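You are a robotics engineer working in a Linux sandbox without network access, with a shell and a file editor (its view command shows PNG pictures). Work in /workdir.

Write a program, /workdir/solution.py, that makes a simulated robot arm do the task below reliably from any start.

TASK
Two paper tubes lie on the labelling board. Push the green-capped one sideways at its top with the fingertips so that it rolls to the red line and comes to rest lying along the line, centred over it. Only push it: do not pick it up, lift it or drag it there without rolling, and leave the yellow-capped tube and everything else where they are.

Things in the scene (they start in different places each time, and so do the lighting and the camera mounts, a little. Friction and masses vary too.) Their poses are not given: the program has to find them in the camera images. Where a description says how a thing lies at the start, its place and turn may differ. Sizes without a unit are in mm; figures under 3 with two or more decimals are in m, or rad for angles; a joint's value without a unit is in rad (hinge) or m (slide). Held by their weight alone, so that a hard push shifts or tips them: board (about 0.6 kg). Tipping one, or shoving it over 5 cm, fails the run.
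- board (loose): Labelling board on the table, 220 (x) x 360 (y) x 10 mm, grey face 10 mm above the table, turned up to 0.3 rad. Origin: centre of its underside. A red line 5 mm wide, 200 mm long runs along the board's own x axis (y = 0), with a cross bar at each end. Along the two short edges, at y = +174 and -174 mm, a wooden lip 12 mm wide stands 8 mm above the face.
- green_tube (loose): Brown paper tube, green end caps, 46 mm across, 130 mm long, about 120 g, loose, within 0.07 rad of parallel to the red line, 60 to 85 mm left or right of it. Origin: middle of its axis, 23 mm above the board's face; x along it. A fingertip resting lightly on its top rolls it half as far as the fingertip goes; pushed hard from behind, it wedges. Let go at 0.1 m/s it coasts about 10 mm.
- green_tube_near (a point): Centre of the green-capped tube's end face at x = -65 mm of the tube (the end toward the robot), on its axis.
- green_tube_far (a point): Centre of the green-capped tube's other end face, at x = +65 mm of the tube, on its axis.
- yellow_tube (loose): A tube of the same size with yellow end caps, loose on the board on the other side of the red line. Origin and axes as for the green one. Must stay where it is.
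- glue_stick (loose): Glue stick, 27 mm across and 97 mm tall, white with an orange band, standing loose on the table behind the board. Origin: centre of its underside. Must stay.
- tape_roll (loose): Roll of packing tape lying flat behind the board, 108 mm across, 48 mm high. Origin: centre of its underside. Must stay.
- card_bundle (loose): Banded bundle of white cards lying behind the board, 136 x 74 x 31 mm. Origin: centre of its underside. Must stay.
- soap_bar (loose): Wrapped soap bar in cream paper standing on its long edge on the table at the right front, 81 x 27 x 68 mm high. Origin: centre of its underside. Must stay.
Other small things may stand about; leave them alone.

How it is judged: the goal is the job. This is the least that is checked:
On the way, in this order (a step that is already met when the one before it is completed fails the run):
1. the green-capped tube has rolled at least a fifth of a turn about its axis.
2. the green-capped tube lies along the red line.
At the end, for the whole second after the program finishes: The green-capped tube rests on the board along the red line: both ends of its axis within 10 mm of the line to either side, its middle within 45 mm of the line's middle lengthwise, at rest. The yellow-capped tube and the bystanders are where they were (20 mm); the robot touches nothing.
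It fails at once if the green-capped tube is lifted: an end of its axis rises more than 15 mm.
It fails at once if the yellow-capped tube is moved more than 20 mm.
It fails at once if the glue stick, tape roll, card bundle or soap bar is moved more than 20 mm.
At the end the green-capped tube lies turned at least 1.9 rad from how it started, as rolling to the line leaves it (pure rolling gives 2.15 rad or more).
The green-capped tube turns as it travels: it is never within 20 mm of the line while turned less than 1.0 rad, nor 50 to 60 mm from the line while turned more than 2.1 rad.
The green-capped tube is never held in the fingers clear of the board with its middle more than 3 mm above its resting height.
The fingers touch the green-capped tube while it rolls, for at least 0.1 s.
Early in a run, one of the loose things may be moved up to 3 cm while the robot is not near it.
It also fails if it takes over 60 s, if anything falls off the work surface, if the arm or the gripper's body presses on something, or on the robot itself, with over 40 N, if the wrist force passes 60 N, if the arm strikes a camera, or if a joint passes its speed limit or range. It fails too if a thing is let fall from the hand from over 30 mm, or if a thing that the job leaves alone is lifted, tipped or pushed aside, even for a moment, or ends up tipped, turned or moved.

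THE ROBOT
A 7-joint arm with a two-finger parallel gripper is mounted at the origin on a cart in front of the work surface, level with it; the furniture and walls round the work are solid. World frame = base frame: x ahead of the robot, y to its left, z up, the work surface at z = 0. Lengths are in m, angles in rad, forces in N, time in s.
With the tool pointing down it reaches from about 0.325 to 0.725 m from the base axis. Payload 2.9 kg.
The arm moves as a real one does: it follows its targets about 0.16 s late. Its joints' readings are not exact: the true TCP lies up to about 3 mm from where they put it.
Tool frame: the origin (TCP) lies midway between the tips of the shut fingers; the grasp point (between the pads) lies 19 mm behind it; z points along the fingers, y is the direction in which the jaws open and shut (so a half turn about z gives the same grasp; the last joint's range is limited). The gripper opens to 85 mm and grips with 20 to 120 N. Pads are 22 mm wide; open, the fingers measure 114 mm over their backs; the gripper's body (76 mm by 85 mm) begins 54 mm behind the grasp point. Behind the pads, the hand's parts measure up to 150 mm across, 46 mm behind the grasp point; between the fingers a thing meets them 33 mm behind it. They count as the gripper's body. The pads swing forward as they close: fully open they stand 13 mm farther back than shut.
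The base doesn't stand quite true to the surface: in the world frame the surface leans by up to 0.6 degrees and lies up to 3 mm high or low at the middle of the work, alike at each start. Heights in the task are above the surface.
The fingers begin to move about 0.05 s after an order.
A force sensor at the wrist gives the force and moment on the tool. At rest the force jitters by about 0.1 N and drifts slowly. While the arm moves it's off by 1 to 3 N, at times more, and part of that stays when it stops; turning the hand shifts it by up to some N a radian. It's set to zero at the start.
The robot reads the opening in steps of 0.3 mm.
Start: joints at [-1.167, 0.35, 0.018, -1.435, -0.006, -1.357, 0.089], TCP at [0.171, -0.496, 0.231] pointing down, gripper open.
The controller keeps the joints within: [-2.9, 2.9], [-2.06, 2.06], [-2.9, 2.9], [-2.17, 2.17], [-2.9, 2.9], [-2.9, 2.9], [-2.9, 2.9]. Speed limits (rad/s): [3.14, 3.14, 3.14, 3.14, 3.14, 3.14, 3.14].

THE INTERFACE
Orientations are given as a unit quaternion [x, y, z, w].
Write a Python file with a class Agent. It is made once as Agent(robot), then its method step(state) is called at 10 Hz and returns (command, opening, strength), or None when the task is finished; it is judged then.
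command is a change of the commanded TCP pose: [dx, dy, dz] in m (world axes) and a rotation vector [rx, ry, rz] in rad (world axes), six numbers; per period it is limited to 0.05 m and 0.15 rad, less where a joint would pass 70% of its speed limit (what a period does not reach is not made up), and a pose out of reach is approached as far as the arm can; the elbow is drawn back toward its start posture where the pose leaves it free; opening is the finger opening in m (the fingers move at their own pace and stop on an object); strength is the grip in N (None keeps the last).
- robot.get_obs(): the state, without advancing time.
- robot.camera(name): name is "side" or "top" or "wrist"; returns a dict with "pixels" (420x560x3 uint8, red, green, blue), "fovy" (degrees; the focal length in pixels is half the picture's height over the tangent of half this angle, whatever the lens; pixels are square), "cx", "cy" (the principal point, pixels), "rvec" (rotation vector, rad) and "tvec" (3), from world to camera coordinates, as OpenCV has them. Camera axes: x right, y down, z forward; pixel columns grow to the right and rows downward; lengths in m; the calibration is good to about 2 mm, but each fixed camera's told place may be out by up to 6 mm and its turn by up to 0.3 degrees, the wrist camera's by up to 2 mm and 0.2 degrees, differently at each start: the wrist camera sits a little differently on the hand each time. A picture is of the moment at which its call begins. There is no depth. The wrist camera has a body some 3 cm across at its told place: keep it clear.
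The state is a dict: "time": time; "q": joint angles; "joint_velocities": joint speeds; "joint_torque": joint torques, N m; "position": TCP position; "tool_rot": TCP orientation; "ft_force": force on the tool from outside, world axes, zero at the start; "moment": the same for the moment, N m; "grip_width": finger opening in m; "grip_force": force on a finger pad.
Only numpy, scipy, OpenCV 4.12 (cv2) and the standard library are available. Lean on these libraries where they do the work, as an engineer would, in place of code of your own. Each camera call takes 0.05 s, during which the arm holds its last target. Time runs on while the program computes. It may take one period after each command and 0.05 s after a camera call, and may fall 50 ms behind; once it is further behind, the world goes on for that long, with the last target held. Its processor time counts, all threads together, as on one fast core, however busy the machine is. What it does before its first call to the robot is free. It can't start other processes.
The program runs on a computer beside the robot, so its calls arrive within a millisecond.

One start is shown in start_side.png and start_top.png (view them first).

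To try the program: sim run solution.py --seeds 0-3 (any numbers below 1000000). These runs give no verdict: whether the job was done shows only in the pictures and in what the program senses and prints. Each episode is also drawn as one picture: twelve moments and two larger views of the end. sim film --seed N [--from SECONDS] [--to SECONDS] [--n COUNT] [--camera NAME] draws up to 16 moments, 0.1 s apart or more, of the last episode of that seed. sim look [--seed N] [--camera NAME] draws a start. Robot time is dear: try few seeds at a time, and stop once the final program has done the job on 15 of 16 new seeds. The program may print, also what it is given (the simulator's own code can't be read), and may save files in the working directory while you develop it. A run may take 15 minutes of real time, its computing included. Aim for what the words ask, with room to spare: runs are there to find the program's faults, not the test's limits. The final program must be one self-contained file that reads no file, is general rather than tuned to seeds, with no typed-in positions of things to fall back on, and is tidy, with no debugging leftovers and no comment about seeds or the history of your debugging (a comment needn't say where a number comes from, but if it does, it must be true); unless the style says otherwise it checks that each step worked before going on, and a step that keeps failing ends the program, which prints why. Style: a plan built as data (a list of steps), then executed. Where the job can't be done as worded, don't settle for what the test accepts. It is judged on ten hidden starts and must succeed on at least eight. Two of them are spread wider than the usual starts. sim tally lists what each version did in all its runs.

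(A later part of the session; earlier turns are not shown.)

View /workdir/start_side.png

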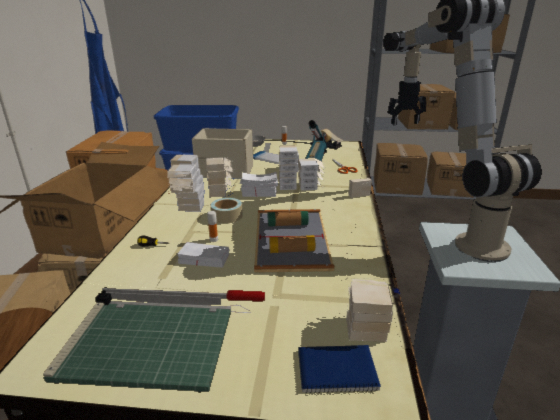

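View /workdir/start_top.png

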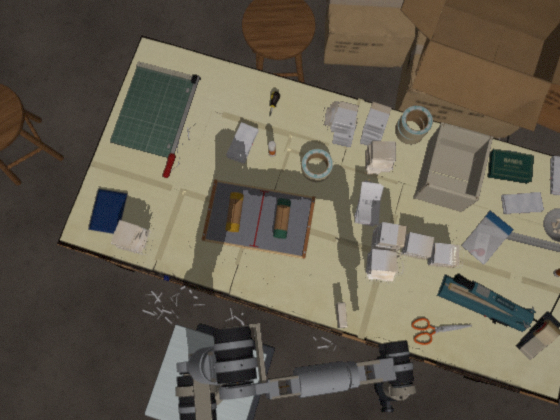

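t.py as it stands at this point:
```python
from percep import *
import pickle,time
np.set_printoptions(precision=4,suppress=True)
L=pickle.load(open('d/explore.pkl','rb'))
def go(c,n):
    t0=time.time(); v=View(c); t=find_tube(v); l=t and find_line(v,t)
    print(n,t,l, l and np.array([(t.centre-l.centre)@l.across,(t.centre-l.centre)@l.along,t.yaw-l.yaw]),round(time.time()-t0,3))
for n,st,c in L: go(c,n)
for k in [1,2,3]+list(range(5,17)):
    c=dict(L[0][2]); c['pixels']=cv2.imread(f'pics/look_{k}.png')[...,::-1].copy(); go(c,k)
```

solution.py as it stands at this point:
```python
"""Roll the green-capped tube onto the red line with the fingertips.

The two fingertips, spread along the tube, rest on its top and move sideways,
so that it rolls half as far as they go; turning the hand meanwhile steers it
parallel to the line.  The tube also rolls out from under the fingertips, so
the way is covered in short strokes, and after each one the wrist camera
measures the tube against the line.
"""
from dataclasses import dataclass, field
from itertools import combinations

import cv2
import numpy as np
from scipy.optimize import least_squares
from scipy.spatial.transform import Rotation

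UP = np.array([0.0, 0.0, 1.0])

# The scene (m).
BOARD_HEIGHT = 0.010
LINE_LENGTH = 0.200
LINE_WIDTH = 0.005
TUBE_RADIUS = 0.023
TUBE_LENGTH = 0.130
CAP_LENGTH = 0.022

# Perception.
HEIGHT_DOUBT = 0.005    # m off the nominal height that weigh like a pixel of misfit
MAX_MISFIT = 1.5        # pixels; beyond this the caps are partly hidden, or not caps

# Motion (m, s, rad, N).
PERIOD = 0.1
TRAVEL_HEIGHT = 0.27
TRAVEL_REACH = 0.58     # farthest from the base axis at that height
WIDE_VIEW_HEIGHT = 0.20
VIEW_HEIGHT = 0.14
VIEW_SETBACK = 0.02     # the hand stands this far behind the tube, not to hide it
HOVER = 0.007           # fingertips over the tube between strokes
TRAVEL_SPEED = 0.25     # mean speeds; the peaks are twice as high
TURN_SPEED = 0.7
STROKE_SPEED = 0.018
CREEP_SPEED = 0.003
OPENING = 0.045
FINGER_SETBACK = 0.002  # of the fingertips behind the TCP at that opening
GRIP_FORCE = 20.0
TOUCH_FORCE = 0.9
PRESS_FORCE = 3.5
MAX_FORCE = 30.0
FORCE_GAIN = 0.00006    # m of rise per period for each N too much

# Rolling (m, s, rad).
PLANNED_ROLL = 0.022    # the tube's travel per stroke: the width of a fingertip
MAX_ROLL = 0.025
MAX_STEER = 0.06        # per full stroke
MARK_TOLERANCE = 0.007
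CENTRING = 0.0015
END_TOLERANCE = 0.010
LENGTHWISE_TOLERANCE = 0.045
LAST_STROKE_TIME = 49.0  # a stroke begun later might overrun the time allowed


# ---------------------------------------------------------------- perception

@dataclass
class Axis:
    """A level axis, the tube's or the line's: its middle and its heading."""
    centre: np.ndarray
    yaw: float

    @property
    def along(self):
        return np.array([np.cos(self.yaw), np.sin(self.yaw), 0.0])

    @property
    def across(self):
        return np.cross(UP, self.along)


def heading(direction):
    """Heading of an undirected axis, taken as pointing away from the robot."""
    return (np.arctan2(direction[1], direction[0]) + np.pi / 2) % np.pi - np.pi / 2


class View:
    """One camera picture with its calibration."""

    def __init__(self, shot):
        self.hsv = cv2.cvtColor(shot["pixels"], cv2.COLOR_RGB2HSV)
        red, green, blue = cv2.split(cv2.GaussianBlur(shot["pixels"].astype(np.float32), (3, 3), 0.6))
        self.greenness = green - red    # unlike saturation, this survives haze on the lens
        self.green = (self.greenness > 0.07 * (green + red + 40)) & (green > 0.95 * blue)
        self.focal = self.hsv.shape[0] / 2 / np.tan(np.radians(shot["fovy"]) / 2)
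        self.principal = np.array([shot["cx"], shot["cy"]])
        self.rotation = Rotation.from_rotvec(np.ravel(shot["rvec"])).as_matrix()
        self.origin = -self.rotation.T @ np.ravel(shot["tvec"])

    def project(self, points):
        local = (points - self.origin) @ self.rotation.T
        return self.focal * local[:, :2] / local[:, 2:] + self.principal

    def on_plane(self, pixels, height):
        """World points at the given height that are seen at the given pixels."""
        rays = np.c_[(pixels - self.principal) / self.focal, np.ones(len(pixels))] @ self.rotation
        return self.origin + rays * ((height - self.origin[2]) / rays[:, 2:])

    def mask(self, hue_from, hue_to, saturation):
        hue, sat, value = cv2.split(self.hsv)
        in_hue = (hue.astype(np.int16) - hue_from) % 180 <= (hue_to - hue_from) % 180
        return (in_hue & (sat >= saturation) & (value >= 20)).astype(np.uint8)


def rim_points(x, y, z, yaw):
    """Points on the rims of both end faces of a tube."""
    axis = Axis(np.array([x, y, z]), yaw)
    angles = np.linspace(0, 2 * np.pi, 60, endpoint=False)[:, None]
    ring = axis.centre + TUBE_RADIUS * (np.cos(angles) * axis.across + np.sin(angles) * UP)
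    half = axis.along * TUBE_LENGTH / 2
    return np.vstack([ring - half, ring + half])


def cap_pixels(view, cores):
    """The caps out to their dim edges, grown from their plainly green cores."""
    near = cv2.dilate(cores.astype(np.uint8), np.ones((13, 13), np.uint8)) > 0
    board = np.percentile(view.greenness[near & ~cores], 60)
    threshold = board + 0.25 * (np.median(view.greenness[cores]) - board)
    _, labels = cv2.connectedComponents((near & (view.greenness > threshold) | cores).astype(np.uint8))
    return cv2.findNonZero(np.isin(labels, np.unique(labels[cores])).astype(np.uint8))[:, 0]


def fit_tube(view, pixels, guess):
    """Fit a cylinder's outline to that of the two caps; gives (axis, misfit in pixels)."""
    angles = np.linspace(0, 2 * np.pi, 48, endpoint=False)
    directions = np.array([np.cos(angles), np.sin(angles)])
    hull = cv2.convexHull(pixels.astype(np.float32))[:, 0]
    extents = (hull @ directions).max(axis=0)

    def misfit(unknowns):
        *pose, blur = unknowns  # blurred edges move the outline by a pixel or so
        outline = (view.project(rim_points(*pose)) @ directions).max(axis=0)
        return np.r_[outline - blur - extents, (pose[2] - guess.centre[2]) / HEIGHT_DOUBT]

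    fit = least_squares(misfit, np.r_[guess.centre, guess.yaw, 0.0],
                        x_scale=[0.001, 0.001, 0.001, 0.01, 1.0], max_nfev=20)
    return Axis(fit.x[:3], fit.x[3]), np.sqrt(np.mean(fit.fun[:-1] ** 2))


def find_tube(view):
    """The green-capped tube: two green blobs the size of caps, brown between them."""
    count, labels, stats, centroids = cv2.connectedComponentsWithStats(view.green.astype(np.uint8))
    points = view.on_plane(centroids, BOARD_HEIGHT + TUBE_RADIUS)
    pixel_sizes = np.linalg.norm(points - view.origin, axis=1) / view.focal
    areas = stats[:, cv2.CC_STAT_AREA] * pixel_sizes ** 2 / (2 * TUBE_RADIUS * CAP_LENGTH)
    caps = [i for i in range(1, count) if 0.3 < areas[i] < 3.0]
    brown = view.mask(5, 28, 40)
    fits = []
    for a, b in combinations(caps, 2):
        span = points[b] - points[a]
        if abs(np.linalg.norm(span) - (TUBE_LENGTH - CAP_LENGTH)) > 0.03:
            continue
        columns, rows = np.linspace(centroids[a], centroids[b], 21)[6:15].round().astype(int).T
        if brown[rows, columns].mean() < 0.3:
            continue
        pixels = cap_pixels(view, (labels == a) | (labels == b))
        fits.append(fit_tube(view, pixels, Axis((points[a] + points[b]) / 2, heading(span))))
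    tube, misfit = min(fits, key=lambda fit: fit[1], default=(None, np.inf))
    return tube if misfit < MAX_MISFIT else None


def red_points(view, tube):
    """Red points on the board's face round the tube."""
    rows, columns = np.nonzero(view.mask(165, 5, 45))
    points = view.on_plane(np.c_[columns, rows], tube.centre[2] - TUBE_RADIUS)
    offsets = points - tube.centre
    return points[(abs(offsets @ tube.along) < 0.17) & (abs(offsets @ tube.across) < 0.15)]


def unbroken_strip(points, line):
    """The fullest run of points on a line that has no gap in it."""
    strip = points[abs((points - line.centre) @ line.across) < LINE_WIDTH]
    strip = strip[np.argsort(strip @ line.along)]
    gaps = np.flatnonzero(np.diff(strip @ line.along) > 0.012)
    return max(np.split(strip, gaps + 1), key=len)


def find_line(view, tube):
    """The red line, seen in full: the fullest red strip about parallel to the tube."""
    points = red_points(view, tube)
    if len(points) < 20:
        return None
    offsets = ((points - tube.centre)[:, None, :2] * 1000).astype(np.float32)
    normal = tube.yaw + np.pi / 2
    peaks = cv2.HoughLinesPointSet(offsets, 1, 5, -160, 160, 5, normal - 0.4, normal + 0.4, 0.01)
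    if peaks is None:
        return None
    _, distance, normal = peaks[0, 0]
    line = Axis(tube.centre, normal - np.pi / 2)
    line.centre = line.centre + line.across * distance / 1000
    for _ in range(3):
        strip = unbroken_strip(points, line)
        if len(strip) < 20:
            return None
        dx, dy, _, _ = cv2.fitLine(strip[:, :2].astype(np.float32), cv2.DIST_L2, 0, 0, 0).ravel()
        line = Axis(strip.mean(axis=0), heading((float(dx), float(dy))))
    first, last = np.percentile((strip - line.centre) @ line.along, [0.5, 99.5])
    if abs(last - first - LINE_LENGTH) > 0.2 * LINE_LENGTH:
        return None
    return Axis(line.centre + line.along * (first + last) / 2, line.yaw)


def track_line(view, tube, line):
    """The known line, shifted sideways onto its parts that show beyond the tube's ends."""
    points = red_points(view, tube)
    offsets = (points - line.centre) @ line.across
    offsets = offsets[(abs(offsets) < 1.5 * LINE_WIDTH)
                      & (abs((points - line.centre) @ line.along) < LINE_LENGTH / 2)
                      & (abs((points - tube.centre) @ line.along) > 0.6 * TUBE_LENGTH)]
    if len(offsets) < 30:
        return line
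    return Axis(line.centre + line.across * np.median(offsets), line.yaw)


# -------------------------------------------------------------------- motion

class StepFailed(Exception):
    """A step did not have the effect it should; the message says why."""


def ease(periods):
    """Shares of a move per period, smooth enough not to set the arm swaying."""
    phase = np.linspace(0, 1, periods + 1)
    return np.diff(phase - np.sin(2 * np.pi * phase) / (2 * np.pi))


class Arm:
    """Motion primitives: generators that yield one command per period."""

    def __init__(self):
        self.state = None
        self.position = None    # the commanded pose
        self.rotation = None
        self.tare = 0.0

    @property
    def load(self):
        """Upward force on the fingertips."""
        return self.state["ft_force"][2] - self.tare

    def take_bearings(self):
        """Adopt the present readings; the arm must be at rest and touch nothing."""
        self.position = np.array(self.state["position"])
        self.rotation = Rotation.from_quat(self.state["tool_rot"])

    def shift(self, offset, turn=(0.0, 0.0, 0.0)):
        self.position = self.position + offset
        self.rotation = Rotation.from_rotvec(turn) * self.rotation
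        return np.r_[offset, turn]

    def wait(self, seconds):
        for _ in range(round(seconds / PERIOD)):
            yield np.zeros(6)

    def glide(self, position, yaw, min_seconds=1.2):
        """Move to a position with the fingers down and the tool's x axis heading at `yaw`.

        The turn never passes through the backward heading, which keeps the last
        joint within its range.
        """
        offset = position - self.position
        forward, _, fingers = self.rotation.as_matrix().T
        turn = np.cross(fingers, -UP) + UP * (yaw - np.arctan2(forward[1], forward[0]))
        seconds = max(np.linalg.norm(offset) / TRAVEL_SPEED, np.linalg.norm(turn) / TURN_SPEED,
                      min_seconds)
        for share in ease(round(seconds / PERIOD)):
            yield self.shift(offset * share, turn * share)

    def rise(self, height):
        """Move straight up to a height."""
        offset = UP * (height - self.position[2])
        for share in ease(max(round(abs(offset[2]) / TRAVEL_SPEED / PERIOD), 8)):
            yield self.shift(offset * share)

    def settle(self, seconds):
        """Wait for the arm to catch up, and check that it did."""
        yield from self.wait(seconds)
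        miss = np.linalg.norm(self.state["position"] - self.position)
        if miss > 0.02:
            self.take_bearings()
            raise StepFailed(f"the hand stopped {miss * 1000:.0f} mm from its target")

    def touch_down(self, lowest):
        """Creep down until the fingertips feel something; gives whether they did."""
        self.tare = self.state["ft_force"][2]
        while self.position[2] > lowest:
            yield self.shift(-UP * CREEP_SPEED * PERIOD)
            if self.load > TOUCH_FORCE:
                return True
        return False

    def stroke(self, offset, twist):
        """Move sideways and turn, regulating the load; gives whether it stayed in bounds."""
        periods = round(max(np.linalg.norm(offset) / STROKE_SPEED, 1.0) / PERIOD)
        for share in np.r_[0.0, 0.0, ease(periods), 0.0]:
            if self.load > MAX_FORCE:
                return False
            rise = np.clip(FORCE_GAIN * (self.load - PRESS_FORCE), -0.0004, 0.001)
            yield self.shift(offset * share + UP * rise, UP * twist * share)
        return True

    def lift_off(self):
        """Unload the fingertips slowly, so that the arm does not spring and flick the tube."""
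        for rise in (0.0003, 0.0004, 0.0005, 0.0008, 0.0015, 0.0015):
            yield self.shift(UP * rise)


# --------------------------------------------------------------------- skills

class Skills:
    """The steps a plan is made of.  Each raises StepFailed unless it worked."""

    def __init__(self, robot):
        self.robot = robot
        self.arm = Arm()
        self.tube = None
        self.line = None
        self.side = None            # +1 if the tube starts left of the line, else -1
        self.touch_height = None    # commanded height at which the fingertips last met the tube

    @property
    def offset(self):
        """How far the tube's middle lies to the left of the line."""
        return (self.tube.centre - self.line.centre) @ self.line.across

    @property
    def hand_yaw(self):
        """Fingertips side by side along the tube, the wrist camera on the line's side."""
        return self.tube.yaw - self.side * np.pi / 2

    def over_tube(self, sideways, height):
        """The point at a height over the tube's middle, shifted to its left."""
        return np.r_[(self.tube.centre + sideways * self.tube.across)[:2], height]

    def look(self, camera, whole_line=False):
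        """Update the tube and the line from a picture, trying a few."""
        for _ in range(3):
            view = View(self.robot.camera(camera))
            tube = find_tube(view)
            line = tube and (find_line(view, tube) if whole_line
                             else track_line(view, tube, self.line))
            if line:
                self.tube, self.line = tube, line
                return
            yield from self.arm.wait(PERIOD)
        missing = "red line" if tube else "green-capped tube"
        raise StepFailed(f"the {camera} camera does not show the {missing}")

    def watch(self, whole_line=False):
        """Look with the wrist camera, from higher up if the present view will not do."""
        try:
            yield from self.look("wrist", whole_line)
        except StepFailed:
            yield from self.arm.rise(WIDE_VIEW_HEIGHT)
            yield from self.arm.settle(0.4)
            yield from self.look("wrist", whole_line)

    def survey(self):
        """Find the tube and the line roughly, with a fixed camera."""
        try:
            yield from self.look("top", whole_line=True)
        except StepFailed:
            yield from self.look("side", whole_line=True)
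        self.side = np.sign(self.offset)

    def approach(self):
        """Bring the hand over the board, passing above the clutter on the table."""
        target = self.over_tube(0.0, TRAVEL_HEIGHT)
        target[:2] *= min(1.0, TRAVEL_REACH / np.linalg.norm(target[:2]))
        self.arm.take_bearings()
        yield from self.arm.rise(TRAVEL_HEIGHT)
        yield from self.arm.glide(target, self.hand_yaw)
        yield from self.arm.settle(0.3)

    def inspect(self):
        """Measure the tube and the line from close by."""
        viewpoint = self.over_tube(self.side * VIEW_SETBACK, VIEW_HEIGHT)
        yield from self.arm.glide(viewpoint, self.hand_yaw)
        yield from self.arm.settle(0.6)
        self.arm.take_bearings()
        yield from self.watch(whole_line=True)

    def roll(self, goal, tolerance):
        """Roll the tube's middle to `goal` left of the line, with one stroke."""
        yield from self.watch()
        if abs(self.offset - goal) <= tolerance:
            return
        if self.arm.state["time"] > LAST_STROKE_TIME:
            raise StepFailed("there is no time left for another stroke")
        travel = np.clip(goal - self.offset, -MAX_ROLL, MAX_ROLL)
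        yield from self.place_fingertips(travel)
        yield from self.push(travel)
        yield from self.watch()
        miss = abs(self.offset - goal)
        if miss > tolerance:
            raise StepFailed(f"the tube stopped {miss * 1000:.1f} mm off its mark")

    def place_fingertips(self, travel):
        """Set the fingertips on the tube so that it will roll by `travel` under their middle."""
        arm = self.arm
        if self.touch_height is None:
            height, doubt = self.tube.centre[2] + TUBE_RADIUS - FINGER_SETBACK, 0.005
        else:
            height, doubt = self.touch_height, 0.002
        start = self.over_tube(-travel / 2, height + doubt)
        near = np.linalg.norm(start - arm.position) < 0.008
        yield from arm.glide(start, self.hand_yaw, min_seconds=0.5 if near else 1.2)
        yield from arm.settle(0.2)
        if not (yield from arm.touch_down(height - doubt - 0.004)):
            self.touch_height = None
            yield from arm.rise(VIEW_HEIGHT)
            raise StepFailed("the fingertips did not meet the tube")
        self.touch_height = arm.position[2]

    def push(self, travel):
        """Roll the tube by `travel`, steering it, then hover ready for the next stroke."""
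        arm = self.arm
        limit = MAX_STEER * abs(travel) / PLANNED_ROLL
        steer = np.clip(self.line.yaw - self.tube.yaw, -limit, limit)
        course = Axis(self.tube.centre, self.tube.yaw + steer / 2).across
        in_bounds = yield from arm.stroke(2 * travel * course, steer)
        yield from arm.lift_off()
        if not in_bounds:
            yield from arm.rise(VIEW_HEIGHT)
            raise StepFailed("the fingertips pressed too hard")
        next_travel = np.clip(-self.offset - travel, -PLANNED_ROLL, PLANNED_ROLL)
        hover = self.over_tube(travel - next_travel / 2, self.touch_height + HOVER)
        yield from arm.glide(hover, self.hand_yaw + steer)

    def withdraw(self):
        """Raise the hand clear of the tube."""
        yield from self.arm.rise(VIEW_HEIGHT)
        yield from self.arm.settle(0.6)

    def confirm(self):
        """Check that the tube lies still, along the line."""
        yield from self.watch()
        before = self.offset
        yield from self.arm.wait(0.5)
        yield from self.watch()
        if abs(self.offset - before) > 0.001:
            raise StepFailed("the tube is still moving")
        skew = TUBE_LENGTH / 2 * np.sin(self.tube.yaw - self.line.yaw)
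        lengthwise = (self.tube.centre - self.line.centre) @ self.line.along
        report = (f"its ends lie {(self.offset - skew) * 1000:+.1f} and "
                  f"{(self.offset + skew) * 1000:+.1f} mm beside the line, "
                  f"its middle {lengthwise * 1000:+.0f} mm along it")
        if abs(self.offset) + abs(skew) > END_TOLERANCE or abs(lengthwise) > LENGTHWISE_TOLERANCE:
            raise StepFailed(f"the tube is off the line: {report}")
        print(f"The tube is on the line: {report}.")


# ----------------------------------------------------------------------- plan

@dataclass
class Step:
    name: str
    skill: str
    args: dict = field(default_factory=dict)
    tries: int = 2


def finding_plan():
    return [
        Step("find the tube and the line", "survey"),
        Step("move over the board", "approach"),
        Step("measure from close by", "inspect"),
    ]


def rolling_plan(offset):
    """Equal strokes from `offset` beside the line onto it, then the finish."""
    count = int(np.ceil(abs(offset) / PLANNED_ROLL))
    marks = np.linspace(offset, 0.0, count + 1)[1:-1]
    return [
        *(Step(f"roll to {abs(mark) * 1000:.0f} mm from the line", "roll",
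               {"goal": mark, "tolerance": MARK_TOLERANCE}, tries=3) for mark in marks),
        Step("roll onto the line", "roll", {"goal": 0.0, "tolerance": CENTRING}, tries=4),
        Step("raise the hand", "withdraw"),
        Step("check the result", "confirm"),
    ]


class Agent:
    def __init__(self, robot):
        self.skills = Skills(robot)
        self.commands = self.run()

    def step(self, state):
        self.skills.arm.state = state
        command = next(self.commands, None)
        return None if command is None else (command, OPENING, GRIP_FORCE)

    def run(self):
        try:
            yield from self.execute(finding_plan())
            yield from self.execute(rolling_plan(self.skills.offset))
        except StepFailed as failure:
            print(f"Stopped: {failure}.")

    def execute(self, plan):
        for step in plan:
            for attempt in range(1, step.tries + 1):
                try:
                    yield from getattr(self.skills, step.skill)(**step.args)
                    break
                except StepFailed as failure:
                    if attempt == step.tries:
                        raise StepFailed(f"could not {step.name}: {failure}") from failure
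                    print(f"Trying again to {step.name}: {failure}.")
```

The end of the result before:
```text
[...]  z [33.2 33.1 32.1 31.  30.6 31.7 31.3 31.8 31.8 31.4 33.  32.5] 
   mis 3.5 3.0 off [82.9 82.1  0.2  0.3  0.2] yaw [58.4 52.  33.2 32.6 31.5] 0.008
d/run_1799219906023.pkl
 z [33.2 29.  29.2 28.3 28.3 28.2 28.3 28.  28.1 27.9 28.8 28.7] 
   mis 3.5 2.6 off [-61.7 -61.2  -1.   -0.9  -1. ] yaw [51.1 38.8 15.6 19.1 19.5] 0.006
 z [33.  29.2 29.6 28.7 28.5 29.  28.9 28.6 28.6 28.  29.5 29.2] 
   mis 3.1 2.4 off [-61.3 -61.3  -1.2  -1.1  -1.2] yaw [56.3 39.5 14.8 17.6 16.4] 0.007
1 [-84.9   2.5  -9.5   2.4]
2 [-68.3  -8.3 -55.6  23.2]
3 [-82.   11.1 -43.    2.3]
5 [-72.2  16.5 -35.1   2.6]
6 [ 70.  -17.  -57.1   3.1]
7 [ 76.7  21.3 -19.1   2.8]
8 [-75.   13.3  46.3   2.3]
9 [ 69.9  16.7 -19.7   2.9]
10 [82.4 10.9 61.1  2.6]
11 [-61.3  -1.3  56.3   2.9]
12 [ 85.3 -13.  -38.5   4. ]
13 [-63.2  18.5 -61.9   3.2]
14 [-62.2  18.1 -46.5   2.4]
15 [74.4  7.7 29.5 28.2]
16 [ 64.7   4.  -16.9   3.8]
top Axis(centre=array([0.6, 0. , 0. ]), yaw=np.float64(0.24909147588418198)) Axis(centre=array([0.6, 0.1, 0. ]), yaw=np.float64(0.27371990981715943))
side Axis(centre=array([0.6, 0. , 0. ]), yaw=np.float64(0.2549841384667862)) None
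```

```bash
cd /workdir; for s in 20 21 22 23 24 25 26 27 28 29 30 31 32 33 34 35 36 37 38 39; do sim look --seed $s --camera top >/dev/null; done; for s in 20 21 22 23 24 25; do sim look --seed $s --camera side | tail -1; done; cat > thr.py <<'E'
import pickle,glob,numpy as np,cv2
src=open('solution.py').read()
E0=pickle.load(open('d/explore.pkl','rb'))
def shot(base,k):
    c=dict(base); c['pixels']=cv2.imread(f'pics/look_{k}.png')[...,::-1].copy(); return c
top=[shot(E0[0][2],k) for k in [1,2,3]+list(range(5,37))]
side=[E0[1][2]]+[shot(E0[1][2],k) for k in range(37,43)]
for a,bs in (("view.mask(165, 5, 45)",["view.mask(165, 5, %d)"%s for s in (30,45,60,75,90,110)]),("0.07 * (green",["%.2f * (green"%s for s in (.04,.05,.07,.09,.11,.13)])):
  for b in bs:
    M={}; exec(src.replace(a,b),M)
    def ok(c):
        v=M['View'](c); t=M['find_tube'](v); l=t and M['find_line'](v,t)
        return 'T' if not t else 'L' if not l else '.' if .055<abs((t.centre-l.centre)@l.across)<.095 else '?'
    print(b,''.join(map(ok,top)),''.join(map(ok,side)))
E
python3 thr.py
```

```text
picture: /workdir/pics/look_37.png
picture: /workdir/pics/look_38.png
picture: /workdir/pics/look_39.png
picture: /workdir/pics/look_40.png
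picture: /workdir/pics/look_41.png
picture: /workdir/pics/look_42.png
view.mask(165, 5, 30) ................................... LLLLLLL
view.mask(165, 5, 45) ................................... LLLLLLL
view.mask(165, 5, 60) ................................... LLLLLLL
view.mask(165, 5, 75) ................................... LLLLLLL
view.mask(165, 5, 90) ................................... LLLLLLL
view.mask(165, 5, 110) ................L.................. LLLLLLL
0.04 * (green ................................... LLLLLLL
0.05 * (green ................................... LLLLLLL
0.07 * (green ................................... LLLLLLL
0.09 * (green ................................... LLLLLLL
0.11 * (green .............................T..... LLLLLLL
0.13 * (green .........T..........T........TT.... LLLLLLL
```

```bash
cd /workdir; python3 - <<'E'
import pickle,glob,numpy as np
np.set_printoptions(precision=1,suppress=True,linewidth=220)
from scipy.spatial.transform import Rotation as R
F=sorted(glob.glob('d/run_*'))
L,T=pickle.load(open(F[-2],'rb'))
def yaw(q):
    r=R.identity()
    for a,x in zip('zyzyzyz',np.array(q)*S): r=r*R.from_euler(a,x)
    return r
import itertools
st=L[3][1]; best=None
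for sg in itertools.product((1,-1),repeat=7):
    S=np.array(sg)
    d=[(yaw(l[1]['q']).inv()*R.from_quat(l[1]['tool_rot'])) for l in L]
    e=max((x*d[0].inv()).magnitude() for x in d)
    if best is None or e<best[0]: best=(e,S,d[0])
e,S,D=best; print(e,S)
row=[];prev=''
for t,tag,p,q,f,l,m,j in T:
    if tag!=prev and row and t>14: print(prev,np.array(row)[::2]); 
    if tag!=prev: row=[]
    x=(yaw(j)*D).as_matrix()[:,0]; row.append(1e3*(np.arctan2(x[1],x[0])+np.pi/2-0.1557)); prev=tag
E
```

```text
7.098531532252446e-16 [ 1  1  1 -1  1 -1  1]
lift_off [-1.4 -2.4 -1.9]
glide [ 0.1  0.5  1.   1.2  1.5  1.7  1.6  3.4 26.5]
 [36.4]
touch_down [38.4 37.3 38.7]
stroke [38.5 38.8 38.8 38.8 38.8 38.7 37.3 29.2 21.5 11.2 -0.4 -2.1]
lift_off [-1.5 -2.  -2. ]
glide [-0.2  0.7  0.4  0.3  0.8  1.1  1.4  2.3 22.2]
 [31.3]
touch_down [35.1 35.2 35.4]
stroke [35.4 35.8 35.6 35.7 35.9 35.4 35.3 29.6 22.6 13.5  2.7 -0.9 -0.6]
lift_off [-0.6 -0.7  0.6]
glide [ 1.4  0.6 -1.5 -1.6  0.7  1.8  2.   2.5 21.4]
 [32.2]
touch_down [38.6 38.  38.5 38.8]
stroke [38.8 39.  39.2 39.3 39.2 40.  38.8 35.1 28.8 21.2  8.7 -3.8 -1.8]
lift_off [-1.6 -1.4 -0.4]
glide [ 0.7  0.5  0.3 -0.1  0.7  1.1]
```

```bash
cd /workdir; python3 - <<'E'
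s=open('solution.py').read()
def rep(a,b):
    global s
    assert s.count(a)==1,a
    s=s.replace(a,b)
rep("view.mask(165, 5, 45)","view.mask(165, 5, 60)")
rep('''        for share in np.r_[0.0, 0.0, ease(periods), 0.0]:
''','''        shares = np.r_[0.0, 0.0, ease(periods), 0.0]
        # The last joint is slow to break loose, so the turn is ordered in the first half.
        turn_shares = np.zeros_like(shares)
        turn_shares[2:2 + periods // 2] = ease(periods // 2)
        for share, turn_share in zip(shares, turn_shares):
''')
rep("UP * twist * share","UP * twist * turn_share")
rep('''with a fixed camera."""
        try:
            yield from self.look("top", whole_line=True)
        except StepFailed:
            yield from self.look("side", whole_line=True)
''','''with the top camera."""
        yield from self.look("top", whole_line=True)
''')
rep("FORCE_GAIN = 0.00006","FORCE_GAIN = 0.00005")
rep('''        red, green, blue = cv2.split(cv2.GaussianBlur(shot["pixels"].astype(np.float32), (3, 3), 0.6))
''','''        smooth = cv2.GaussianBlur(shot["pixels"].astype(np.float32), (3, 3), 0.6)
        red, green, blue = cv2.split(smooth)
''')
rep('''    _, labels = cv2.connectedComponents((near & (view.greenness > threshold) | cores).astype(np.uint8))
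''','''    grown = cores | (near & (view.greenness > threshold))
    _, labels = cv2.connectedComponents(grown.astype(np.uint8))
''')
rep("def fit_tube(view, pixels, guess):","def fit_tube(view, pixels, guess):")
open('solution.py','w').write(s)
E
cat solution.py devtail.py > dev.py; sim run dev.py --seeds 9-10
```

```text
seed 9: ran (35.4 s)
  peaks (forces smoothed over 0.04 s; joint_speed as a share of its limit): {'wrist_N': 11.77, 'joint_speed': 0.39}
  printed:
      t 0.0 off 82.5 along 10.1 yaw 0.062 z 33.2 [ 0.618 -0.016]
      t 5.5 off 82.4 along 8.4 yaw 0.052 z 32.1 
          stroke F min 1.1 mean 4.3 max 6.1  touch z-vis -5.1
      t 14.8 off 61.9 along 7.3 yaw -0.002 z 30.9 
          stroke F min -0.1 mean 5.0 max 10.9  touch z-vis -3.4
      t 20.6 off 38.2 along 5.9 yaw 0.005 z 31.4 
          stroke F min -0.4 mean 5.2 max 11.7  touch z-vis -4.0
      t 26.1 off 20.2 along 5.0 yaw 0.004 z 31.6 
          stroke F min -0.2 mean 5.2 max 11.3  touch z-vis -4.0
      t 32.0 off -0.2 along 4.8 yaw 0.008 z 31.6 
      t 33.5 off -0.4 along 5.1 yaw 0.008 z 32.5 
      t 34.0 off -0.3 along 5.1 yaw 0.007 z 32.6 
    The tube is on the line: its ends lie -0.7 and +0.1 mm beside the line, its middle +5 mm along it.
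seed 10: ran (35.0 s)
  peaks (forces smoothed over 0.04 s; joint_speed as a share of its limit): {'wrist_N': 18.31, 'joint_speed': 0.28}
  printed:
      t 0.0 off -61.6 along -1.6 yaw 0.054 z 33.0 [ 0.475 -0.177]
      t 6.8 off -61.2 along -3.3 yaw 0.040 z 29.4 
          stroke F min -0.0 mean 5.5 max 12.2  touch z-vis -2.4
      t 15.1 off -41.2 along -1.0 yaw 0.030 z 28.3 
          stroke F min -0.3 mean 6.0 max 18.0  touch z-vis -1.3
      t 20.9 off -22.2 along 0.1 yaw 0.012 z 28.6 
          stroke F min -0.1 mean 6.3 max 17.4  touch z-vis -1.9
      t 27.1 off -1.8 along 0.8 yaw 0.005 z 28.3 
    Trying again to roll onto the line: the tube stopped 1.8 mm off its mark.
          stroke F min 2.0 mean 6.0 max 6.7  touch z-vis -1.1
      t 31.6 off -0.5 along -2.7 yaw -0.000 z 28.1 
      t 33.1 off -0.6 along -2.8 yaw -0.000 z 29.4 
      t 33.6 off -0.6 along -2.9 yaw -0.000 z 29.1 
    The tube is on the line: its ends lie -0.6 and -0.6 mm beside the line, its middle -3 mm along it.
seed 9 drawn, picture: /workdir/pics/film_12_9.png
seed 10 drawn, picture: /workdir/pics/film_12_10.png
2 run
```

```bash
cd /workdir; cat solution.py; awk 'length>100' solution.py; python3 -m pyflakes solution.py 2>/dev/null
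```

```text
"""Roll the green-capped tube onto the red line with the fingertips.

The two fingertips, spread along the tube, rest on its top and move sideways,
so that it rolls half as far as they go; turning the hand meanwhile steers it
parallel to the line.  The tube also rolls out from under the fingertips, so
the way is covered in short strokes, and after each one the wrist camera
measures the tube against the line.
"""
from dataclasses import dataclass, field
from itertools import combinations

import cv2
import numpy as np
from scipy.optimize import least_squares
from scipy.spatial.transform import Rotation

UP = np.array([0.0, 0.0, 1.0])

# The scene (m).
BOARD_HEIGHT = 0.010
LINE_LENGTH = 0.200
LINE_WIDTH = 0.005
TUBE_RADIUS = 0.023
TUBE_LENGTH = 0.130
CAP_LENGTH = 0.022

# Perception.
HEIGHT_DOUBT = 0.005    # m off the nominal height that weigh like a pixel of misfit
MAX_MISFIT = 1.5        # pixels; beyond this the caps are partly hidden, or not caps

# Motion (m, s, rad, N).
PERIOD = 0.1
TRAVEL_HEIGHT = 0.27
TRAVEL_REACH = 0.58     # farthest from the base axis at that height
WIDE_VIEW_HEIGHT = 0.20
VIEW_HEIGHT = 0.14
VIEW_SETBACK = 0.02     # the hand stands this far behind the tube, not to hide it
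HOVER = 0.007           # fingertips over the tube between strokes
TRAVEL_SPEED = 0.25     # mean speeds; the peaks are twice as high
TURN_SPEED = 0.7
STROKE_SPEED = 0.018
CREEP_SPEED = 0.003
OPENING = 0.045
FINGER_SETBACK = 0.002  # of the fingertips behind the TCP at that opening
GRIP_FORCE = 20.0
TOUCH_FORCE = 0.9
PRESS_FORCE = 3.5
MAX_FORCE = 30.0
FORCE_GAIN = 0.00005    # m of rise per period for each N too much

# Rolling (m, s, rad).
PLANNED_ROLL = 0.022    # the tube's travel per stroke: the width of a fingertip
MAX_ROLL = 0.025
MAX_STEER = 0.06        # per full stroke
MARK_TOLERANCE = 0.007
CENTRING = 0.0015
END_TOLERANCE = 0.010
LENGTHWISE_TOLERANCE = 0.045
LAST_STROKE_TIME = 49.0  # a stroke begun later might overrun the time allowed


# ---------------------------------------------------------------- perception

@dataclass
class Axis:
    """A level axis, the tube's or the line's: its middle and its heading."""
    centre: np.ndarray
    yaw: float

    @property
    def along(self):
        return np.array([np.cos(self.yaw), np.sin(self.yaw), 0.0])

    @property
    def across(self):
        return np.cross(UP, self.along)


def heading(direction):
    """Heading of an undirected axis, taken as pointing away from the robot."""
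    return (np.arctan2(direction[1], direction[0]) + np.pi / 2) % np.pi - np.pi / 2


class View:
    """One camera picture with its calibration."""

    def __init__(self, shot):
        self.hsv = cv2.cvtColor(shot["pixels"], cv2.COLOR_RGB2HSV)
        smooth = cv2.GaussianBlur(shot["pixels"].astype(np.float32), (3, 3), 0.6)
        red, green, blue = cv2.split(smooth)
        self.greenness = green - red    # unlike saturation, this survives haze on the lens
        self.green = (self.greenness > 0.07 * (green + red + 40)) & (green > 0.95 * blue)
        self.focal = self.hsv.shape[0] / 2 / np.tan(np.radians(shot["fovy"]) / 2)
        self.principal = np.array([shot["cx"], shot["cy"]])
        self.rotation = Rotation.from_rotvec(np.ravel(shot["rvec"])).as_matrix()
        self.origin = -self.rotation.T @ np.ravel(shot["tvec"])

    def project(self, points):
        local = (points - self.origin) @ self.rotation.T
        return self.focal * local[:, :2] / local[:, 2:] + self.principal

    def on_plane(self, pixels, height):
        """World points at the given height that are seen at the given pixels."""
        rays = np.c_[(pixels - self.principal) / self.focal, np.ones(len(pixels))] @ self.rotation
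        return self.origin + rays * ((height - self.origin[2]) / rays[:, 2:])

    def mask(self, hue_from, hue_to, saturation):
        hue, sat, value = cv2.split(self.hsv)
        in_hue = (hue.astype(np.int16) - hue_from) % 180 <= (hue_to - hue_from) % 180
        return (in_hue & (sat >= saturation) & (value >= 20)).astype(np.uint8)


def rim_points(x, y, z, yaw):
    """Points on the rims of both end faces of a tube."""
    axis = Axis(np.array([x, y, z]), yaw)
    angles = np.linspace(0, 2 * np.pi, 60, endpoint=False)[:, None]
    ring = axis.centre + TUBE_RADIUS * (np.cos(angles) * axis.across + np.sin(angles) * UP)
    half = axis.along * TUBE_LENGTH / 2
    return np.vstack([ring - half, ring + half])


def cap_pixels(view, cores):
    """The caps out to their dim edges, grown from their plainly green cores."""
    near = cv2.dilate(cores.astype(np.uint8), np.ones((13, 13), np.uint8)) > 0
    board = np.percentile(view.greenness[near & ~cores], 60)
    threshold = board + 0.25 * (np.median(view.greenness[cores]) - board)
    grown = cores | (near & (view.greenness > threshold))
    _, labels = cv2.connectedComponents(grown.astype(np.uint8))
    return cv2.findNonZero(np.isin(labels, np.unique(labels[cores])).astype(np.uint8))[:, 0]


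def fit_tube(view, pixels, guess):
    """Fit a cylinder's outline to that of the two caps; gives (axis, misfit in pixels)."""
    angles = np.linspace(0, 2 * np.pi, 48, endpoint=False)
    directions = np.array([np.cos(angles), np.sin(angles)])
    hull = cv2.convexHull(pixels.astype(np.float32))[:, 0]
    extents = (hull @ directions).max(axis=0)

    def misfit(unknowns):
        *pose, blur = unknowns  # blurred edges move the outline by a pixel or so
        outline = (view.project(rim_points(*pose)) @ directions).max(axis=0)
        return np.r_[outline - blur - extents, (pose[2] - guess.centre[2]) / HEIGHT_DOUBT]

    fit = least_squares(misfit, np.r_[guess.centre, guess.yaw, 0.0],
                        x_scale=[0.001, 0.001, 0.001, 0.01, 1.0], max_nfev=20)
    return Axis(fit.x[:3], fit.x[3]), np.sqrt(np.mean(fit.fun[:-1] ** 2))


def find_tube(view):
    """The green-capped tube: two green blobs the size of caps, brown between them."""
    count, labels, stats, centroids = cv2.connectedComponentsWithStats(view.green.astype(np.uint8))
    points = view.on_plane(centroids, BOARD_HEIGHT + TUBE_RADIUS)
    pixel_sizes = np.linalg.norm(points - view.origin, axis=1) / view.focal
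    areas = stats[:, cv2.CC_STAT_AREA] * pixel_sizes ** 2 / (2 * TUBE_RADIUS * CAP_LENGTH)
    caps = [i for i in range(1, count) if 0.3 < areas[i] < 3.0]
    brown = view.mask(5, 28, 40)
    fits = []
    for a, b in combinations(caps, 2):
        span = points[b] - points[a]
        if abs(np.linalg.norm(span) - (TUBE_LENGTH - CAP_LENGTH)) > 0.03:
            continue
        columns, rows = np.linspace(centroids[a], centroids[b], 21)[6:15].round().astype(int).T
        if brown[rows, columns].mean() < 0.3:
            continue
        pixels = cap_pixels(view, (labels == a) | (labels == b))
        fits.append(fit_tube(view, pixels, Axis((points[a] + points[b]) / 2, heading(span))))
    tube, misfit = min(fits, key=lambda fit: fit[1], default=(None, np.inf))
    return tube if misfit < MAX_MISFIT else None


def red_points(view, tube):
    """Red points on the board's face round the tube."""
    rows, columns = np.nonzero(view.mask(165, 5, 60))
    points = view.on_plane(np.c_[columns, rows], tube.centre[2] - TUBE_RADIUS)
    offsets = points - tube.centre
    return points[(abs(offsets @ tube.along) < 0.17) & (abs(offsets @ tube.across) < 0.15)]


def unbroken_strip(points, line):
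    """The fullest run of points on a line that has no gap in it."""
    strip = points[abs((points - line.centre) @ line.across) < LINE_WIDTH]
    strip = strip[np.argsort(strip @ line.along)]
    gaps = np.flatnonzero(np.diff(strip @ line.along) > 0.012)
    return max(np.split(strip, gaps + 1), key=len)


def find_line(view, tube):
    """The red line, seen in full: the fullest red strip about parallel to the tube."""
    points = red_points(view, tube)
    if len(points) < 20:
        return None
    offsets = ((points - tube.centre)[:, None, :2] * 1000).astype(np.float32)
    normal = tube.yaw + np.pi / 2
    peaks = cv2.HoughLinesPointSet(offsets, 1, 5, -160, 160, 5, normal - 0.4, normal + 0.4, 0.01)
    if peaks is None:
        return None
    _, distance, normal = peaks[0, 0]
    line = Axis(tube.centre, normal - np.pi / 2)
    line.centre = line.centre + line.across * distance / 1000
    for _ in range(3):
        strip = unbroken_strip(points, line)
        if len(strip) < 20:
            return None
        dx, dy, _, _ = cv2.fitLine(strip[:, :2].astype(np.float32), cv2.DIST_L2, 0, 0, 0).ravel()
        line = Axis(strip.mean(axis=0), heading((float(dx), float(dy))))
    first, last = np.percentile((strip - line.centre) @ line.along, [0.5, 99.5])
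    if abs(last - first - LINE_LENGTH) > 0.2 * LINE_LENGTH:
        return None
    return Axis(line.centre + line.along * (first + last) / 2, line.yaw)


def track_line(view, tube, line):
    """The known line, shifted sideways onto its parts that show beyond the tube's ends."""
    points = red_points(view, tube)
    offsets = (points - line.centre) @ line.across
    offsets = offsets[(abs(offsets) < 1.5 * LINE_WIDTH)
                      & (abs((points - line.centre) @ line.along) < LINE_LENGTH / 2)
                      & (abs((points - tube.centre) @ line.along) > 0.6 * TUBE_LENGTH)]
    if len(offsets) < 30:
        return line
    return Axis(line.centre + line.across * np.median(offsets), line.yaw)


# -------------------------------------------------------------------- motion

class StepFailed(Exception):
    """A step did not have the effect it should; the message says why."""


def ease(periods):
    """Shares of a move per period, smooth enough not to set the arm swaying."""
    phase = np.linspace(0, 1, periods + 1)
    return np.diff(phase - np.sin(2 * np.pi * phase) / (2 * np.pi))


class Arm:
    """Motion primitives: generators that yield one command per period."""

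    def __init__(self):
        self.state = None
        self.position = None    # the commanded pose
        self.rotation = None
        self.tare = 0.0

    @property
    def load(self):
        """Upward force on the fingertips."""
        return self.state["ft_force"][2] - self.tare

    def take_bearings(self):
        """Adopt the present readings; the arm must be at rest and touch nothing."""
        self.position = np.array(self.state["position"])
        self.rotation = Rotation.from_quat(self.state["tool_rot"])

    def shift(self, offset, turn=(0.0, 0.0, 0.0)):
        self.position = self.position + offset
        self.rotation = Rotation.from_rotvec(turn) * self.rotation
        return np.r_[offset, turn]

    def wait(self, seconds):
        for _ in range(round(seconds / PERIOD)):
            yield np.zeros(6)

    def glide(self, position, yaw, min_seconds=1.2):
        """Move to a position with the fingers down and the tool's x axis heading at `yaw`.

        The turn never passes through the backward heading, which keeps the last
        joint within its range.
        """
        offset = position - self.position
        forward, _, fingers = self.rotation.as_matrix().T
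        turn = np.cross(fingers, -UP) + UP * (yaw - np.arctan2(forward[1], forward[0]))
        seconds = max(np.linalg.norm(offset) / TRAVEL_SPEED, np.linalg.norm(turn) / TURN_SPEED,
                      min_seconds)
        for share in ease(round(seconds / PERIOD)):
            yield self.shift(offset * share, turn * share)

    def rise(self, height):
        """Move straight up to a height."""
        offset = UP * (height - self.position[2])
        for share in ease(max(round(abs(offset[2]) / TRAVEL_SPEED / PERIOD), 8)):
            yield self.shift(offset * share)

    def settle(self, seconds):
        """Wait for the arm to catch up, and check that it did."""
        yield from self.wait(seconds)
        miss = np.linalg.norm(self.state["position"] - self.position)
        if miss > 0.02:
            self.take_bearings()
            raise StepFailed(f"the hand stopped {miss * 1000:.0f} mm from its target")

    def touch_down(self, lowest):
        """Creep down until the fingertips feel something; gives whether they did."""
        self.tare = self.state["ft_force"][2]
        while self.position[2] > lowest:
            yield self.shift(-UP * CREEP_SPEED * PERIOD)
            if self.load > TOUCH_FORCE:
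                return True
        return False

    def stroke(self, offset, twist):
        """Move sideways and turn, regulating the load; gives whether it stayed in bounds."""
        periods = round(max(np.linalg.norm(offset) / STROKE_SPEED, 1.0) / PERIOD)
        shares = np.r_[0.0, 0.0, ease(periods), 0.0]
        # The last joint is slow to break loose, so the turn is ordered in the first half.
        turn_shares = np.zeros_like(shares)
        turn_shares[2:2 + periods // 2] = ease(periods // 2)
        for share, turn_share in zip(shares, turn_shares):
            if self.load > MAX_FORCE:
                return False
            rise = np.clip(FORCE_GAIN * (self.load - PRESS_FORCE), -0.0004, 0.001)
            yield self.shift(offset * share + UP * rise, UP * twist * turn_share)
        return True

    def lift_off(self):
        """Unload the fingertips slowly, so that the arm does not spring and flick the tube."""
        for rise in (0.0003, 0.0004, 0.0005, 0.0008, 0.0015, 0.0015):
            yield self.shift(UP * rise)


# --------------------------------------------------------------------- skills

class Skills:
    """The steps a plan is made of.  Each raises StepFailed unless it worked."""

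    def __init__(self, robot):
        self.robot = robot
        self.arm = Arm()
        self.tube = None
        self.line = None
        self.side = None            # +1 if the tube starts left of the line, else -1
        self.touch_height = None    # commanded height at which the fingertips last met the tube

    @property
    def offset(self):
        """How far the tube's middle lies to the left of the line."""
        return (self.tube.centre - self.line.centre) @ self.line.across

    @property
    def hand_yaw(self):
        """Fingertips side by side along the tube, the wrist camera on the line's side."""
        return self.tube.yaw - self.side * np.pi / 2

    def over_tube(self, sideways, height):
        """The point at a height over the tube's middle, shifted to its left."""
        return np.r_[(self.tube.centre + sideways * self.tube.across)[:2], height]

    def look(self, camera, whole_line=False):
        """Update the tube and the line from a picture, trying a few."""
        for _ in range(3):
            view = View(self.robot.camera(camera))
            tube = find_tube(view)
            line = tube and (find_line(view, tube) if whole_line
                             else track_line(view, tube, self.line))
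            if line:
                self.tube, self.line = tube, line
                return
            yield from self.arm.wait(PERIOD)
        missing = "red line" if tube else "green-capped tube"
        raise StepFailed(f"the {camera} camera does not show the {missing}")

    def watch(self, whole_line=False):
        """Look with the wrist camera, from higher up if the present view will not do."""
        try:
            yield from self.look("wrist", whole_line)
        except StepFailed:
            yield from self.arm.rise(WIDE_VIEW_HEIGHT)
            yield from self.arm.settle(0.4)
            yield from self.look("wrist", whole_line)

    def survey(self):
        """Find the tube and the line roughly, with the top camera."""
        yield from self.look("top", whole_line=True)
        self.side = np.sign(self.offset)

    def approach(self):
        """Bring the hand over the board, passing above the clutter on the table."""
        target = self.over_tube(0.0, TRAVEL_HEIGHT)
        target[:2] *= min(1.0, TRAVEL_REACH / np.linalg.norm(target[:2]))
        self.arm.take_bearings()
        yield from self.arm.rise(TRAVEL_HEIGHT)
        yield from self.arm.glide(target, self.hand_yaw)
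        yield from self.arm.settle(0.3)

    def inspect(self):
        """Measure the tube and the line from close by."""
        viewpoint = self.over_tube(self.side * VIEW_SETBACK, VIEW_HEIGHT)
        yield from self.arm.glide(viewpoint, self.hand_yaw)
        yield from self.arm.settle(0.6)
        self.arm.take_bearings()
        yield from self.watch(whole_line=True)

    def roll(self, goal, tolerance):
        """Roll the tube's middle to `goal` left of the line, with one stroke."""
        yield from self.watch()
        if abs(self.offset - goal) <= tolerance:
            return
        if self.arm.state["time"] > LAST_STROKE_TIME:
            raise StepFailed("there is no time left for another stroke")
        travel = np.clip(goal - self.offset, -MAX_ROLL, MAX_ROLL)
        yield from self.place_fingertips(travel)
        yield from self.push(travel)
        yield from self.watch()
        miss = abs(self.offset - goal)
        if miss > tolerance:
            raise StepFailed(f"the tube stopped {miss * 1000:.1f} mm off its mark")

    def place_fingertips(self, travel):
        """Set the fingertips on the tube so that it will roll by `travel` under their middle."""
        arm = self.arm
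        if self.touch_height is None:
            height, doubt = self.tube.centre[2] + TUBE_RADIUS - FINGER_SETBACK, 0.005
        else:
            height, doubt = self.touch_height, 0.002
        start = self.over_tube(-travel / 2, height + doubt)
        near = np.linalg.norm(start - arm.position) < 0.008
        yield from arm.glide(start, self.hand_yaw, min_seconds=0.5 if near else 1.2)
        yield from arm.settle(0.2)
        if not (yield from arm.touch_down(height - doubt - 0.004)):
            self.touch_height = None
            yield from arm.rise(VIEW_HEIGHT)
            raise StepFailed("the fingertips did not meet the tube")
        self.touch_height = arm.position[2]

    def push(self, travel):
        """Roll the tube by `travel`, steering it, then hover ready for the next stroke."""
        arm = self.arm
        limit = MAX_STEER * abs(travel) / PLANNED_ROLL
        steer = np.clip(self.line.yaw - self.tube.yaw, -limit, limit)
        course = Axis(self.tube.centre, self.tube.yaw + steer / 2).across
        in_bounds = yield from arm.stroke(2 * travel * course, steer)
        yield from arm.lift_off()
        if not in_bounds:
            yield from arm.rise(VIEW_HEIGHT)
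            raise StepFailed("the fingertips pressed too hard")
        next_travel = np.clip(-self.offset - travel, -PLANNED_ROLL, PLANNED_ROLL)
        hover = self.over_tube(travel - next_travel / 2, self.touch_height + HOVER)
        yield from arm.glide(hover, self.hand_yaw + steer)

    def withdraw(self):
        """Raise the hand clear of the tube."""
        yield from self.arm.rise(VIEW_HEIGHT)
        yield from self.arm.settle(0.6)

    def confirm(self):
        """Check that the tube lies still, along the line."""
        yield from self.watch()
        before = self.offset
        yield from self.arm.wait(0.5)
        yield from self.watch()
        if abs(self.offset - before) > 0.001:
            raise StepFailed("the tube is still moving")
        skew = TUBE_LENGTH / 2 * np.sin(self.tube.yaw - self.line.yaw)
        lengthwise = (self.tube.centre - self.line.centre) @ self.line.along
        report = (f"its ends lie {(self.offset - skew) * 1000:+.1f} and "
                  f"{(self.offset + skew) * 1000:+.1f} mm beside the line, "
                  f"its middle {lengthwise * 1000:+.0f} mm along it")
        if abs(self.offset) + abs(skew) > END_TOLERANCE or abs(lengthwise) > LENGTHWISE_TOLERANCE:
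            raise StepFailed(f"the tube is off the line: {report}")
        print(f"The tube is on the line: {report}.")


# ----------------------------------------------------------------------- plan

@dataclass
class Step:
    name: str
    skill: str
    args: dict = field(default_factory=dict)
    tries: int = 2


def finding_plan():
    return [
        Step("find the tube and the line", "survey"),
        Step("move over the board", "approach"),
        Step("measure from close by", "inspect"),
    ]


def rolling_plan(offset):
    """Equal strokes from `offset` beside the line onto it, then the finish."""
    count = int(np.ceil(abs(offset) / PLANNED_ROLL))
    marks = np.linspace(offset, 0.0, count + 1)[1:-1]
    return [
        *(Step(f"roll to {abs(mark) * 1000:.0f} mm from the line", "roll",
               {"goal": mark, "tolerance": MARK_TOLERANCE}, tries=3) for mark in marks),
        Step("roll onto the line", "roll", {"goal": 0.0, "tolerance": CENTRING}, tries=4),
        Step("raise the hand", "withdraw"),
        Step("check the result", "confirm"),
    ]


class Agent:
    def __init__(self, robot):
        self.skills = Skills(robot)
        self.commands = self.run()

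    def step(self, state):
        self.skills.arm.state = state
        command = next(self.commands, None)
        return None if command is None else (command, OPENING, GRIP_FORCE)

    def run(self):
        try:
            yield from self.execute(finding_plan())
            yield from self.execute(rolling_plan(self.skills.offset))
        except StepFailed as failure:
            print(f"Stopped: {failure}.")

    def execute(self, plan):
        for step in plan:
            for attempt in range(1, step.tries + 1):
                try:
                    yield from getattr(self.skills, step.skill)(**step.args)
                    break
                except StepFailed as failure:
                    if attempt == step.tries:
                        raise StepFailed(f"could not {step.name}: {failure}") from failure
                    print(f"Trying again to {step.name}: {failure}.")
```

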